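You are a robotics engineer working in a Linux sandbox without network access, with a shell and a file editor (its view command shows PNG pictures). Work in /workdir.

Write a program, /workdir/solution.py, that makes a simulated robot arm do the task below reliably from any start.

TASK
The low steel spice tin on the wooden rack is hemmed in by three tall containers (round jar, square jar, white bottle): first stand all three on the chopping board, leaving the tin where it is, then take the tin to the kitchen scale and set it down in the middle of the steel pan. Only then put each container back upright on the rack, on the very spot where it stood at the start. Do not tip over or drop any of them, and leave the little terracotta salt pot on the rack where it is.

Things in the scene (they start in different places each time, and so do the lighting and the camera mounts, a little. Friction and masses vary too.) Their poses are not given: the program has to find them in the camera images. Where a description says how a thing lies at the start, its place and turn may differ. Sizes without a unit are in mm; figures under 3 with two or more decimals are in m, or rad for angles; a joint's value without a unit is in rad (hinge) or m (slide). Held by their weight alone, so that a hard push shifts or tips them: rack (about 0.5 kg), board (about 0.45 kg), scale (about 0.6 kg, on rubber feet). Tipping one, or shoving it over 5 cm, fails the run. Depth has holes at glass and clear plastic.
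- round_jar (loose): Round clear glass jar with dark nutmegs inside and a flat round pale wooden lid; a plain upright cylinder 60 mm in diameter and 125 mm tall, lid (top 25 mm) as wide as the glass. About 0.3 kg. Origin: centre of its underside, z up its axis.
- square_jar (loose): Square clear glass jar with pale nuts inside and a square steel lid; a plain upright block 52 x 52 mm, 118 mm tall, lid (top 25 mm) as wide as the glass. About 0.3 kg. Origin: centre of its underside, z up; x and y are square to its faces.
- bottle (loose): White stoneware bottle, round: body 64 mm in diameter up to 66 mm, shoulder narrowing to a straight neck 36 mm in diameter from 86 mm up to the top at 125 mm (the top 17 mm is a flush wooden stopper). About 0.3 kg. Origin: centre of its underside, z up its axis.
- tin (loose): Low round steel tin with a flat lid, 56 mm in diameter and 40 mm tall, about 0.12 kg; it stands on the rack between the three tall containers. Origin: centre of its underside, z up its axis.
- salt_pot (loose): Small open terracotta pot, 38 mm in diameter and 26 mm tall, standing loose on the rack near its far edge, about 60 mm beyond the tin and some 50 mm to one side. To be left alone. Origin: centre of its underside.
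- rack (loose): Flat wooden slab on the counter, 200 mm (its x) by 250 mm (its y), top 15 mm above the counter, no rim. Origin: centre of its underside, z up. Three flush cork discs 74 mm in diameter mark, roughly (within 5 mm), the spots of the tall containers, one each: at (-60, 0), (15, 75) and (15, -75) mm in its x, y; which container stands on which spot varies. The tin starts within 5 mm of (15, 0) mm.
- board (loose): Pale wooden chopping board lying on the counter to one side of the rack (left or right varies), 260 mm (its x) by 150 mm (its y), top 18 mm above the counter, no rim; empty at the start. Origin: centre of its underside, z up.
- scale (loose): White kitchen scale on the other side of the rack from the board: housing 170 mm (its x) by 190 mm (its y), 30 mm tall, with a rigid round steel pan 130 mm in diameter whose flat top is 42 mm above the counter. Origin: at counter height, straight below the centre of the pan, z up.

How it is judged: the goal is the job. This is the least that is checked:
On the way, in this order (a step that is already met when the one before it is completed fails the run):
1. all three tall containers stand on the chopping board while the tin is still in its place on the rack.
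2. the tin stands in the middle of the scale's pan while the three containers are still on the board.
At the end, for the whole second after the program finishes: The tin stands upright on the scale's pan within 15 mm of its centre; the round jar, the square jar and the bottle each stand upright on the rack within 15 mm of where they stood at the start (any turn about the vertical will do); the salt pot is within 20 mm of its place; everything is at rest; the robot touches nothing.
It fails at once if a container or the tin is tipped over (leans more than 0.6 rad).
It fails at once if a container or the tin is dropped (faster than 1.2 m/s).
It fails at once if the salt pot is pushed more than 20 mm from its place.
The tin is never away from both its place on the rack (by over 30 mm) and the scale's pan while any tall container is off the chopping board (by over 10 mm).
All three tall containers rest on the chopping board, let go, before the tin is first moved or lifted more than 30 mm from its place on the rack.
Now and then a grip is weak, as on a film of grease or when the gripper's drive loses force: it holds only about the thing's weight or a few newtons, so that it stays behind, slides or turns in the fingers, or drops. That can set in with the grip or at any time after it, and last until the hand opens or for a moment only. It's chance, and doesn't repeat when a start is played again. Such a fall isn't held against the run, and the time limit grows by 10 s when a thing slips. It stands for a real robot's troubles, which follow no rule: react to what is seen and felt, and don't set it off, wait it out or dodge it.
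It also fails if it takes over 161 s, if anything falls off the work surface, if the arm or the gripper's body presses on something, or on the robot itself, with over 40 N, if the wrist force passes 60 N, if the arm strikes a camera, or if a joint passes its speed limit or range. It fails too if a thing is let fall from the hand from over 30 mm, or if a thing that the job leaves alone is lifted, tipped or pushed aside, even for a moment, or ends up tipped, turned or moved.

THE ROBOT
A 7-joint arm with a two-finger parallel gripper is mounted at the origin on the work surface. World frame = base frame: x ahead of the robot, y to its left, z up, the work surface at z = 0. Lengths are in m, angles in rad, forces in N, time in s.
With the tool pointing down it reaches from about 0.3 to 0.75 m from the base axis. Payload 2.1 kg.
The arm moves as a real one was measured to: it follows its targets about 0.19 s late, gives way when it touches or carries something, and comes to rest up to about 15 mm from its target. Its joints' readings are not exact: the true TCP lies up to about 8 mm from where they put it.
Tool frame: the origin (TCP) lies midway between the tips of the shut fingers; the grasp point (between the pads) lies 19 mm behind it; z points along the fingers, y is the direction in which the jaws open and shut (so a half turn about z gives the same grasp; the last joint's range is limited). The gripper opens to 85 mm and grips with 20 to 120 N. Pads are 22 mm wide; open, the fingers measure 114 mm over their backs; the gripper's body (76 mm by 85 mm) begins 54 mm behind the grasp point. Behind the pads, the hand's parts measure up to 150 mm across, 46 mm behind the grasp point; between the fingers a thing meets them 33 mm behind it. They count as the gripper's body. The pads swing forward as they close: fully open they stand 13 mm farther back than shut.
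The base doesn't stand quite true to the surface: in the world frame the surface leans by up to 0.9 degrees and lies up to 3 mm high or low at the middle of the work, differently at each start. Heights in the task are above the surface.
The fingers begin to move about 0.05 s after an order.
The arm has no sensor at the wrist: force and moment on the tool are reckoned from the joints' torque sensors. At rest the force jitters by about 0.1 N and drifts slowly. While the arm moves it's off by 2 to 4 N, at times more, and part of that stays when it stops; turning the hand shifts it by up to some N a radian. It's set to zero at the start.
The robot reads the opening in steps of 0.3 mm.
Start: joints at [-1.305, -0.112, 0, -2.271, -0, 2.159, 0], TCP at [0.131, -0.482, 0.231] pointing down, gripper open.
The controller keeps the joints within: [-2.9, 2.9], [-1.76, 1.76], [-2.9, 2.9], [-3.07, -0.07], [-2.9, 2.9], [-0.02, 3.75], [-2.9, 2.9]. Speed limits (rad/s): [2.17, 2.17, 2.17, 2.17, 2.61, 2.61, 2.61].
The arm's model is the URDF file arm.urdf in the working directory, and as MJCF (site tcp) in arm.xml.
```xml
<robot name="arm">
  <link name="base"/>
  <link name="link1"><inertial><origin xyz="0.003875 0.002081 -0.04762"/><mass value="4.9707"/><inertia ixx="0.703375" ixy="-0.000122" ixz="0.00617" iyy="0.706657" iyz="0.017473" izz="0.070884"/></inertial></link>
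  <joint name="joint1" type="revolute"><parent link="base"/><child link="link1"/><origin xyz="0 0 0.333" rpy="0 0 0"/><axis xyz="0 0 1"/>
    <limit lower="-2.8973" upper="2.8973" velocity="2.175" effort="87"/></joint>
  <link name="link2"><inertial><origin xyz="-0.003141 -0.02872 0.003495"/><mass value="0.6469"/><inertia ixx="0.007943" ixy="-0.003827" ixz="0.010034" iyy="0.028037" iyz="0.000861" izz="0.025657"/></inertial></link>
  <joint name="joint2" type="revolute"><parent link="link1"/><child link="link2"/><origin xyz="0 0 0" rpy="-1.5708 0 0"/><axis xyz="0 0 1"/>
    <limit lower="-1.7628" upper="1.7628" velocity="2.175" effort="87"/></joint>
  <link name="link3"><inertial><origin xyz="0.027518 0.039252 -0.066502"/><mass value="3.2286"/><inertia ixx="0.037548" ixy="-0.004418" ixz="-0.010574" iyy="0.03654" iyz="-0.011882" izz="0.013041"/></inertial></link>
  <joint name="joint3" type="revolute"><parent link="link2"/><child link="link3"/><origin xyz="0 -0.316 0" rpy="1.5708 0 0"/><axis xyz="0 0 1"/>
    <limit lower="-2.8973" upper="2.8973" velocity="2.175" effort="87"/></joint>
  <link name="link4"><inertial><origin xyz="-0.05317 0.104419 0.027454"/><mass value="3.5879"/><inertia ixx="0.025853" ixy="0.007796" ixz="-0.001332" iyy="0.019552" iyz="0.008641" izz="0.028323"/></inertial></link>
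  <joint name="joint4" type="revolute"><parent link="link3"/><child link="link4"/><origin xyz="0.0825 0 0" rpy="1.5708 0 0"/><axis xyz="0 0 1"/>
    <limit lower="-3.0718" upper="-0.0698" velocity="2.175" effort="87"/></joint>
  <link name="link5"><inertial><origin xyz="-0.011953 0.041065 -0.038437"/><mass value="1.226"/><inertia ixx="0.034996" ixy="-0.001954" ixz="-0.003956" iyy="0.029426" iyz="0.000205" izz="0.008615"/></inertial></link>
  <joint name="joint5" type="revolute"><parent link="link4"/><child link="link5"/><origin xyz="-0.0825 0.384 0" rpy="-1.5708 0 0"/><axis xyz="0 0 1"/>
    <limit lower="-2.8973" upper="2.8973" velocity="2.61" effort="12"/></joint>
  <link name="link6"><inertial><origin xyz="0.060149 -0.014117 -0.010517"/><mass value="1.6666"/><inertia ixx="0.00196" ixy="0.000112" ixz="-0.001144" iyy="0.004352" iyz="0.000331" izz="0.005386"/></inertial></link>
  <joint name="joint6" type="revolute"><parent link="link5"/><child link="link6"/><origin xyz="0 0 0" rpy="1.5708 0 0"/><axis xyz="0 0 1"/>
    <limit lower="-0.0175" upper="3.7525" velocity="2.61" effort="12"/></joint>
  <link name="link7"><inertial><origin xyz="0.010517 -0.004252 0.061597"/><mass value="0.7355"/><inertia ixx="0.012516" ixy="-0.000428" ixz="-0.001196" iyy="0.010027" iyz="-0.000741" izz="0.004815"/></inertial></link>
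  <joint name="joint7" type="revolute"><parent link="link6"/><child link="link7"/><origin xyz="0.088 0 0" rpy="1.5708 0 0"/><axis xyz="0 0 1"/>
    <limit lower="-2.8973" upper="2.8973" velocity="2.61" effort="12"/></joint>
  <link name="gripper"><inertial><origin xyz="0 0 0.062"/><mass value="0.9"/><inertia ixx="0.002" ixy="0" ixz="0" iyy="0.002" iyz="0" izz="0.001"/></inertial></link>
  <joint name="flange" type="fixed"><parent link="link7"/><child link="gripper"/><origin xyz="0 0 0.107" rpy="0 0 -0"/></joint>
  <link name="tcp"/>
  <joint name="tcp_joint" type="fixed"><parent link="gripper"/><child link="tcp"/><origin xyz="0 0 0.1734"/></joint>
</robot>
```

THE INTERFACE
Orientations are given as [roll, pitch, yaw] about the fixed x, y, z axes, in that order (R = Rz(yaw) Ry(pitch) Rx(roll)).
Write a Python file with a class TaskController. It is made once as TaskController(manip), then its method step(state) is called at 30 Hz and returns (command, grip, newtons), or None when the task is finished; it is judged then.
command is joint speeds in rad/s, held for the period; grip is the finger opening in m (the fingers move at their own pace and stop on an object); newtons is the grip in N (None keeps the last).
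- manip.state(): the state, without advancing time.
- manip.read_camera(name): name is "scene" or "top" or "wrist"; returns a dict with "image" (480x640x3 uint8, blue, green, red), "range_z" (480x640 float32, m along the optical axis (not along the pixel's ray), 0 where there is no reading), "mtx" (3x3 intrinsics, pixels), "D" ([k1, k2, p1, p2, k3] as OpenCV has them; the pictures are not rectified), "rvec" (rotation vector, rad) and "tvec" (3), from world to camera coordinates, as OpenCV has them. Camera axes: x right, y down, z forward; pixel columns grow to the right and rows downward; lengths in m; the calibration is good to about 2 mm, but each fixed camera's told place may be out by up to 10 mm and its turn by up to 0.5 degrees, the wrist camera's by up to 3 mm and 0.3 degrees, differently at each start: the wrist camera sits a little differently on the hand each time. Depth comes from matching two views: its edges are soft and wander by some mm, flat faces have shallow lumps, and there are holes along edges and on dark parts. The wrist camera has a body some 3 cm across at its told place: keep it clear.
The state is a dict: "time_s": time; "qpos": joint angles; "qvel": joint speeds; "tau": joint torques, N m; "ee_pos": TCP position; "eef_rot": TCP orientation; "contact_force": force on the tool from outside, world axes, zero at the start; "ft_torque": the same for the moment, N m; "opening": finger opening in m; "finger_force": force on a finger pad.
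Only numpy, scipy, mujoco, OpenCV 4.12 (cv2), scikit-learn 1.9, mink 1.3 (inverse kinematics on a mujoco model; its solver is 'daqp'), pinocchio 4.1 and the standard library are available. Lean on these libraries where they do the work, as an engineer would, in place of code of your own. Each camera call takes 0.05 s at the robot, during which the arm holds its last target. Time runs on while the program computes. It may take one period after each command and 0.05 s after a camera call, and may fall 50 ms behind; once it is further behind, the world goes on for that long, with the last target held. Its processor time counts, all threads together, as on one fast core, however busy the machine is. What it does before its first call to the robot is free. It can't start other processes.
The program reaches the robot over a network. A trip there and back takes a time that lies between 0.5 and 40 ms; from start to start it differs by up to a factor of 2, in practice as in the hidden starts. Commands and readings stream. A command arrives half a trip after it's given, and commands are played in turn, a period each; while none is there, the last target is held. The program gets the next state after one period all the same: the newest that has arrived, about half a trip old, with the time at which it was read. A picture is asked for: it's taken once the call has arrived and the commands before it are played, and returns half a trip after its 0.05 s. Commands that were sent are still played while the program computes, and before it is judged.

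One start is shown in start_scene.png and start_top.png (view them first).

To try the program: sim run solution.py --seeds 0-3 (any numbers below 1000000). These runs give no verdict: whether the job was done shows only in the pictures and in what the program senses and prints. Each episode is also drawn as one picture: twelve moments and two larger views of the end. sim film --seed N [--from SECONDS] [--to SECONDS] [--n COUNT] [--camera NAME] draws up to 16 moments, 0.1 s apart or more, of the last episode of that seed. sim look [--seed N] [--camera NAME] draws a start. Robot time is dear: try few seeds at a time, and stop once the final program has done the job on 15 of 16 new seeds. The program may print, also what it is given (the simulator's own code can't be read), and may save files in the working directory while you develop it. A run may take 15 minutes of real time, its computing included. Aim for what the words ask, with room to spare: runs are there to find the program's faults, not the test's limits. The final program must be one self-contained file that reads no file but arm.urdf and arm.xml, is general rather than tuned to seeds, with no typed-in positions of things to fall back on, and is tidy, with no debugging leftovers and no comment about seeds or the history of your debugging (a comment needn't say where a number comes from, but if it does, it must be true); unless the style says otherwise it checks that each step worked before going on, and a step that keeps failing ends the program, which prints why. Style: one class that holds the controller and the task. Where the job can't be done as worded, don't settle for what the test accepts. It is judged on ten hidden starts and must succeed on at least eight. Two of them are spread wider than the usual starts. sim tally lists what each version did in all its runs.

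View /workdir/start_scene.png

View /workdir/start_top.png

```bash
cd /workdir; ls -la; cat arm.xml; sim --help; sim run --help; sim look --help; sim film --help; nproc
```

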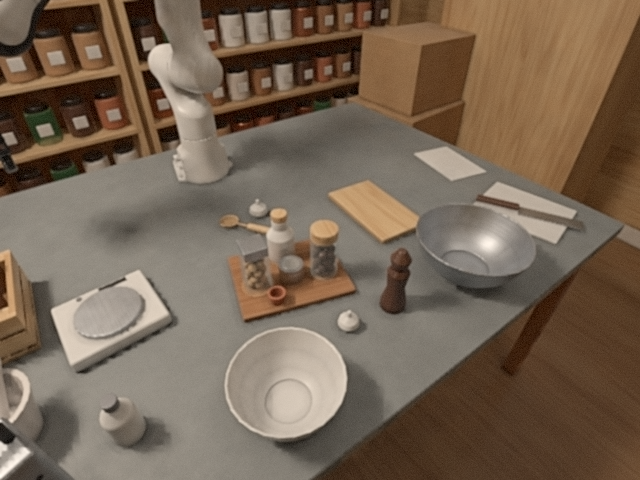

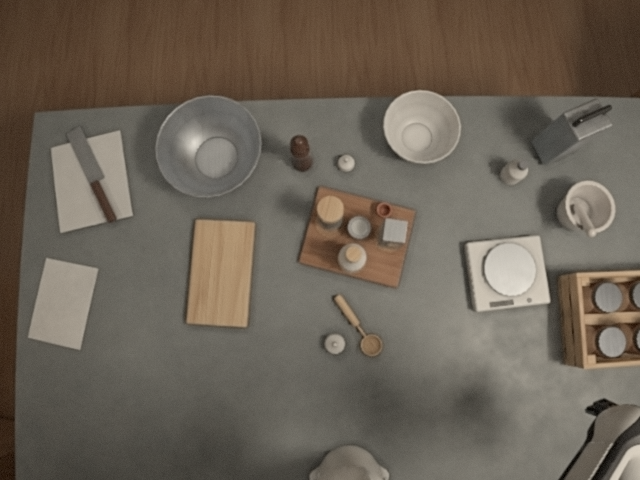

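```text
total 836
drwxr-xr-x  3 agent agent   4096 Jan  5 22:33 .
drwxr-xr-x 23 root  root    4096 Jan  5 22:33 ..
-rw-r--r--  1 agent agent   3563 Jan  1  1970 arm.urdf
-rw-r--r--  1 agent agent   2532 Jan  1  1970 arm.xml
drwxr-xr-x  2 agent agent   4096 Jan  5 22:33 pics
-rw-r--r--  1 agent agent 448314 Jan  1  1970 start_scene.png
-rw-r--r--  1 agent agent 383298 Jan  1  1970 start_top.png
<mujoco model="arm">
  <compiler angle="radian" eulerseq="XYZ"/>
  <worldbody>
    <body name="link1" pos="0 0 0.333" euler="0 0 0">
      <joint name="joint1" axis="0 0 1" range="-2.8973 2.8973" armature="0.175"/>
      <inertial pos="0.003875 0.002081 -0.04762" mass="4.9707" fullinertia="0.703375 0.706657 0.070884 -0.000122 0.00617 0.017473"/>
      <body name="link2" pos="0 0 0" euler="-1.5708 0 0">
        <joint name="joint2" axis="0 0 1" range="-1.7628 1.7628" armature="0.14"/>
        <inertial pos="-0.003141 -0.02872 0.003495" mass="0.6469" fullinertia="0.007943 0.028037 0.025657 -0.003827 0.010034 0.000861"/>
        <body name="link3" pos="0 -0.316 0" euler="1.5708 0 0">
          <joint name="joint3" axis="0 0 1" range="-2.8973 2.8973" armature="0.111"/>
          <inertial pos="0.027518 0.039252 -0.066502" mass="3.2286" fullinertia="0.037548 0.03654 0.013041 -0.004418 -0.010574 -0.011882"/>
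          <body name="link4" pos="0.0825 0 0" euler="1.5708 0 0">
            <joint name="joint4" axis="0 0 1" range="-3.0718 -0.0698" armature="0.136"/>
            <inertial pos="-0.05317 0.104419 0.027454" mass="3.5879" fullinertia="0.025853 0.019552 0.028323 0.007796 -0.001332 0.008641"/>
            <body name="link5" pos="-0.0825 0.384 0" euler="-1.5708 0 0">
              <joint name="joint5" axis="0 0 1" range="-2.8973 2.8973" armature="0.0451"/>
              <inertial pos="-0.011953 0.041065 -0.038437" mass="1.226" fullinertia="0.034996 0.029426 0.008615 -0.001954 -0.003956 0.000205"/>
              <body name="link6" pos="0 0 0" euler="1.5708 0 0">
                <joint name="joint6" axis="0 0 1" range="-0.0175 3.7525" armature="0.0313"/>
                <inertial pos="0.060149 -0.014117 -0.010517" mass="1.6666" fullinertia="0.00196 0.004352 0.005386 0.000112 -0.001144 0.000331"/>
                <body name="link7" pos="0.088 0 0" euler="1.5708 0 0">
                  <joint name="joint7" axis="0 0 1" range="-2.8973 2.8973" armature="0.0281"/>
                  <inertial pos="0.010517 -0.004252 0.061597" mass="0.7355" fullinertia="0.012516 0.010027 0.004815 -0.000428 -0.001196 -0.000741"/>
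                  <body name="gripper" pos="0 0 0.107" euler="0 0 -0">
                    <inertial pos="0 0 0.062" mass="0.9" diaginertia="0.002 0.002 0.001"/>
                    <site name="tcp" pos="0 0 0.1734"/>
                  </body>
                </body>
              </body>
            </body>
          </body>
        </body>
      </body>
    </body>
  </worldbody>
</mujoco>usage: sim [-h] {run,look,film,tally} ...

positional arguments:
  {run,look,film,tally}

options:
  -h, --help            show this help message and exit
usage: sim run [-h] [--seeds SEEDS] [--film] program

positional arguments:
  program

options:
  -h, --help     show this help message and exit
  --seeds SEEDS
  --film
usage: sim look [-h] [--seed SEED] [--camera CAMERA]

options:
  -h, --help       show this help message and exit
  --seed SEED
  --camera CAMERA
usage: sim film [-h] [--seed SEED] [--from START] [--to STOP] [--n N]
                [--camera CAMERA]

options:
  -h, --help       show this help message and exit
  --seed SEED
  --from START
  --to STOP
  --n N
  --camera CAMERA
4
```

```bash
cd /workdir; for s in 1 2 3 4 5 6; do sim look --seed $s --camera top; done; sim look --seed 1 --camera wrist; ls pics; sim tally; python -c "import cv2,mujoco,matplotlib"
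```

```text
picture: /workdir/pics/look_1.png
picture: /workdir/pics/look_2.png
picture: /workdir/pics/look_3.png
picture: /workdir/pics/look_4.png
picture: /workdir/pics/look_5.png
picture: /workdir/pics/look_6.png
picture: /workdir/pics/look_7.png
look_1.png
look_2.png
look_3.png
look_4.png
look_5.png
look_6.png
look_7.png
no runs yet
Traceback (most recent call last):
  File "<string>", line 1, in <module>
    import cv2,mujoco,matplotlib
ModuleNotFoundError: No module named 'matplotlib'
```

```bash
cd /workdir; python -c "
import cv2,numpy as np
I=[cv2.imread(f'pics/look_{i}.png') for i in range(1,8)]
print([i.shape for i in I])
cv2.imwrite('/tmp/m.png',np.vstack([np.hstack(I[:3]),np.hstack(I[3:6])]))"
```

View /tmp/m.png

View /workdir/pics/look_7.png

```text
[(480, 640, 3), (480, 640, 3), (480, 640, 3), (480, 640, 3), (480, 640, 3), (480, 640, 3), (480, 640, 3)]
```

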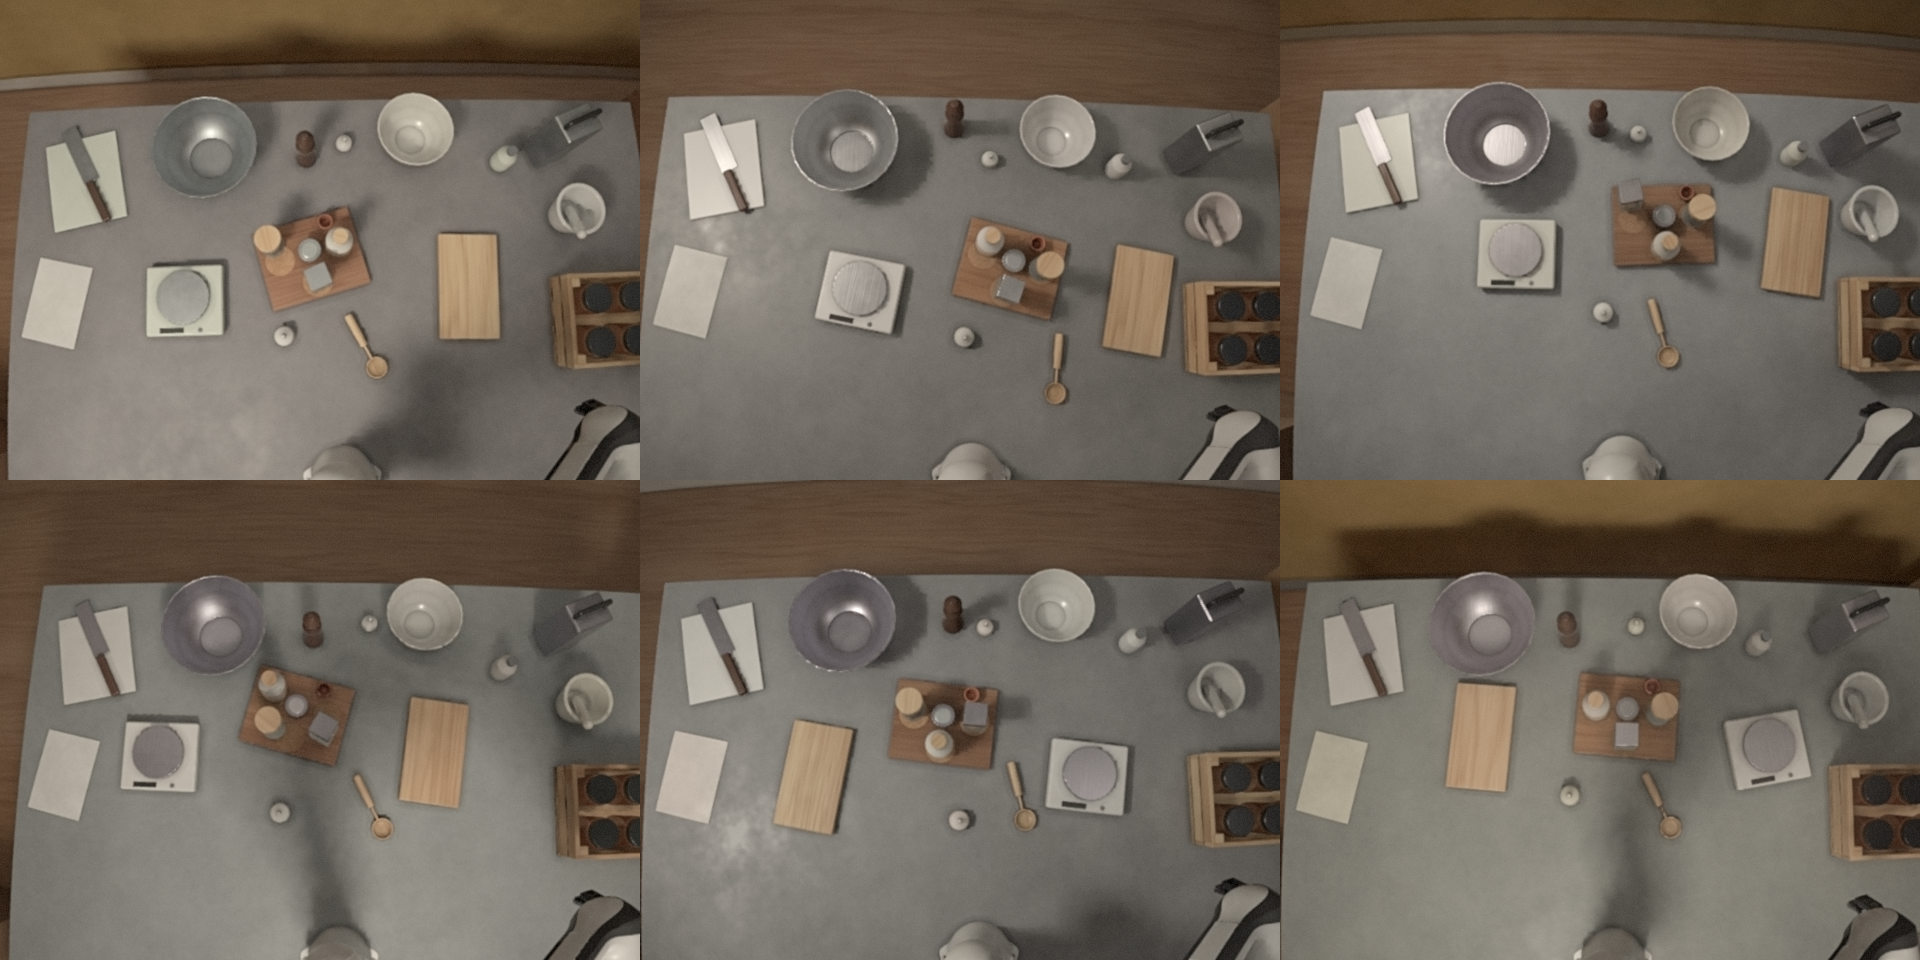

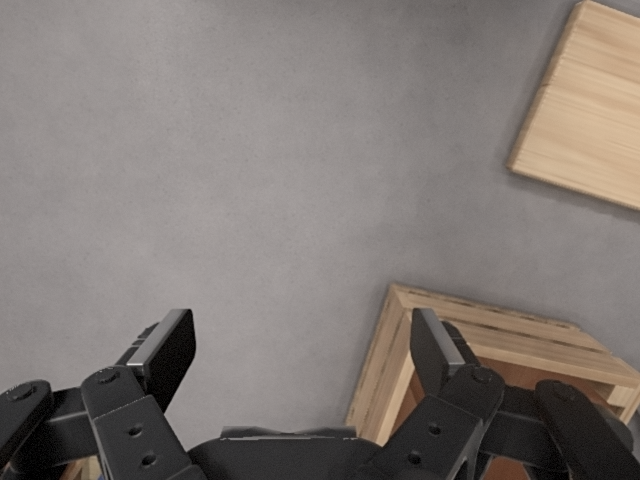

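```bash
cd /workdir; mkdir -p dev; cat > dev/p0.py <<'E'
import pickle,time,numpy as np
class TaskController:
    def __init__(s,m): s.m=m
    def step(s,st):
        d={n:[s.m.read_camera(n) for _ in range(2)] for n in("top","scene","wrist")}
        d['st']=st
        f='/workdir/dev/start_%d.pkl'%(time.time()*1000%1e8)
        pickle.dump(d,open(f,'wb'));print(f,st, [a for a in dir(s.m) if a[0]!='_'])
        return None
E
time sim run dev/p0.py --seeds 0-3; ls dev pics
```

```text
seed 0: ran (1.61 s)
  peaks (forces smoothed over 0.04 s; joint_speed as a share of its limit): {'wrist_N': 0.06, 'joint_speed': 0.0}
  printed:
    /workdir/dev/start_88455501.pkl {'time_s': 0.0, 'qpos': array([-1.30500193e+00, -1.12480620e-01,  2.38611643e-04, -2.27004001e+00,
           -8.89730029e-07,  2.15947067e+00,  3.82465665e-06]), 'qvel': array([-0.00200941, -0.00072367, -0.0014846 , -0.00091707,  0.00053953,
            0.00344387,  0.00077735]), 'tau': array([-1.05368616e-01, -2.56761703e+01, -1.99533303e-01,  2.23241679e+01,
            5.83158491e-01,  2.39071264e+00, -2.55512284e-02]), 'ee_pos': array([ 0.13157947, -0.48288847,  0.23212406]), 'eef_rot': array([ 3.14156514e+00, -1.91126939e-03, -1.30476810e+00]), 'contact_force': array([0., 0., 0.]), 'ft_torque': array([-0.00296581, -0.00191839, -0.00446105]), 'finger_force': 0.0, 'opening': 0.08543999999999999} ['IKError', 'read_camera', 'state']
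seed 1: ran (1.62 s)
  peaks (forces smoothed over 0.04 s; joint_speed as a share of its limit): {'wrist_N': 0.05, 'joint_speed': 0.0}
  printed:
    /workdir/dev/start_88454793.pkl {'time_s': 0.0, 'qpos': array([-1.30499946e+00, -1.12483483e-01,  1.02787675e-04, -2.27004292e+00,
            9.39293130e-08,  2.15947317e+00, -9.47848406e-07]), 'qvel': array([-1.75031372e-03, -7.43546723e-05,  2.42377473e-03,  1.52679633e-03,
            1.23163414e-03,  9.27557138e-04,  9.76469735e-04]), 'tau': array([  0.2921809 , -25.79031953,   0.24939039,  22.30669704,
             0.60821952,   2.38819375,  -0.02919556]), 'ee_pos': array([ 0.13151708, -0.48290521,  0.23212439]), 'eef_rot': array([ 3.14158119e+00, -1.91372488e-03, -1.30489641e+00]), 'contact_force': array([0., 0., 0.]), 'ft_torque': array([ 0.00440221, -0.01007204,  0.00297992]), 'finger_force': 0.0, 'opening': 0.08543999999999999} ['IKError', 'read_camera', 'state']
seed 2: ran (1.62 s)
  peaks (forces smoothed over 0.04 s; joint_speed as a share of its limit): {'wrist_N': 0.07, 'joint_speed': 0.0}
  printed:
    /workdir/dev/start_88454739.pkl {'time_s': 0.0, 'qpos': array([-1.30499509e+00, -1.12476953e-01,  2.70812173e-04, -2.27004010e+00,
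           -2.89603725e-06,  2.15948013e+00,  6.32047798e-07]), 'qvel': array([ 1.26728775e-03,  1.04053535e-03,  1.27741397e-03, -1.13135563e-03,
            1.26456187e-03,  2.20211775e-04,  6.25451905e-05]), 'tau': array([ -0.19931837, -25.64249704,  -0.33039452,  22.3338498 ,
             0.59024137,   2.39525693,  -0.05390771]), 'ee_pos': array([ 0.13159811, -0.48288572,  0.23212302]), 'eef_rot': array([ 3.14155985e+00, -1.91697963e-03, -1.30472495e+00]), 'contact_force': array([0., 0., 0.]), 'ft_torque': array([ 0.00110868,  0.00578406, -0.00315021]), 'finger_force': 0.0, 'opening': 0.08543999999999999} ['IKError', 'read_camera', 'state']
seed 3: ran (1.62 s)
  peaks (forces smoothed over 0.04 s; joint_speed as a share of its limit): {'wrist_N': 0.08, 'joint_speed': 0.0}
  printed:
    /workdir/dev/start_88454739.pkl {'time_s': 0.0, 'qpos': array([-1.30499078e+00, -1.12483411e-01,  3.66585123e-04, -2.27003891e+00,
            3.42170748e-06,  2.15947094e+00,  1.46187425e-06]), 'qvel': array([ 2.25196612e-04,  1.36890226e-03, -2.49368825e-04, -1.53086534e-03,
           -9.03513138e-05, -1.37954756e-03, -4.53565108e-05]), 'tau': array([-4.42279511e-01, -2.58583012e+01, -6.18646714e-01,  2.22285377e+01,
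            5.83600751e-01,  2.39222967e+00, -1.74584248e-02]), 'ee_pos': array([ 0.13164585, -0.48287123,  0.23212598]), 'eef_rot': array([ 3.14155436e+00, -1.91543272e-03, -1.30462979e+00]), 'contact_force': array([0., 0., 0.]), 'ft_torque': array([-0.00292986, -0.00407303, -0.00622838]), 'finger_force': 0.0, 'opening': 0.08543999999999999} ['IKError', 'read_camera', 'state']
4 run
dev:
p0.py
start_88454739.pkl
start_88454793.pkl
start_88455501.pkl

pics:
look_1.png
look_2.png
look_3.png
look_4.png
look_5.png
look_6.png
look_7.png

real	0m5.598s
user	0m0.013s
sys	0m0.012s
```

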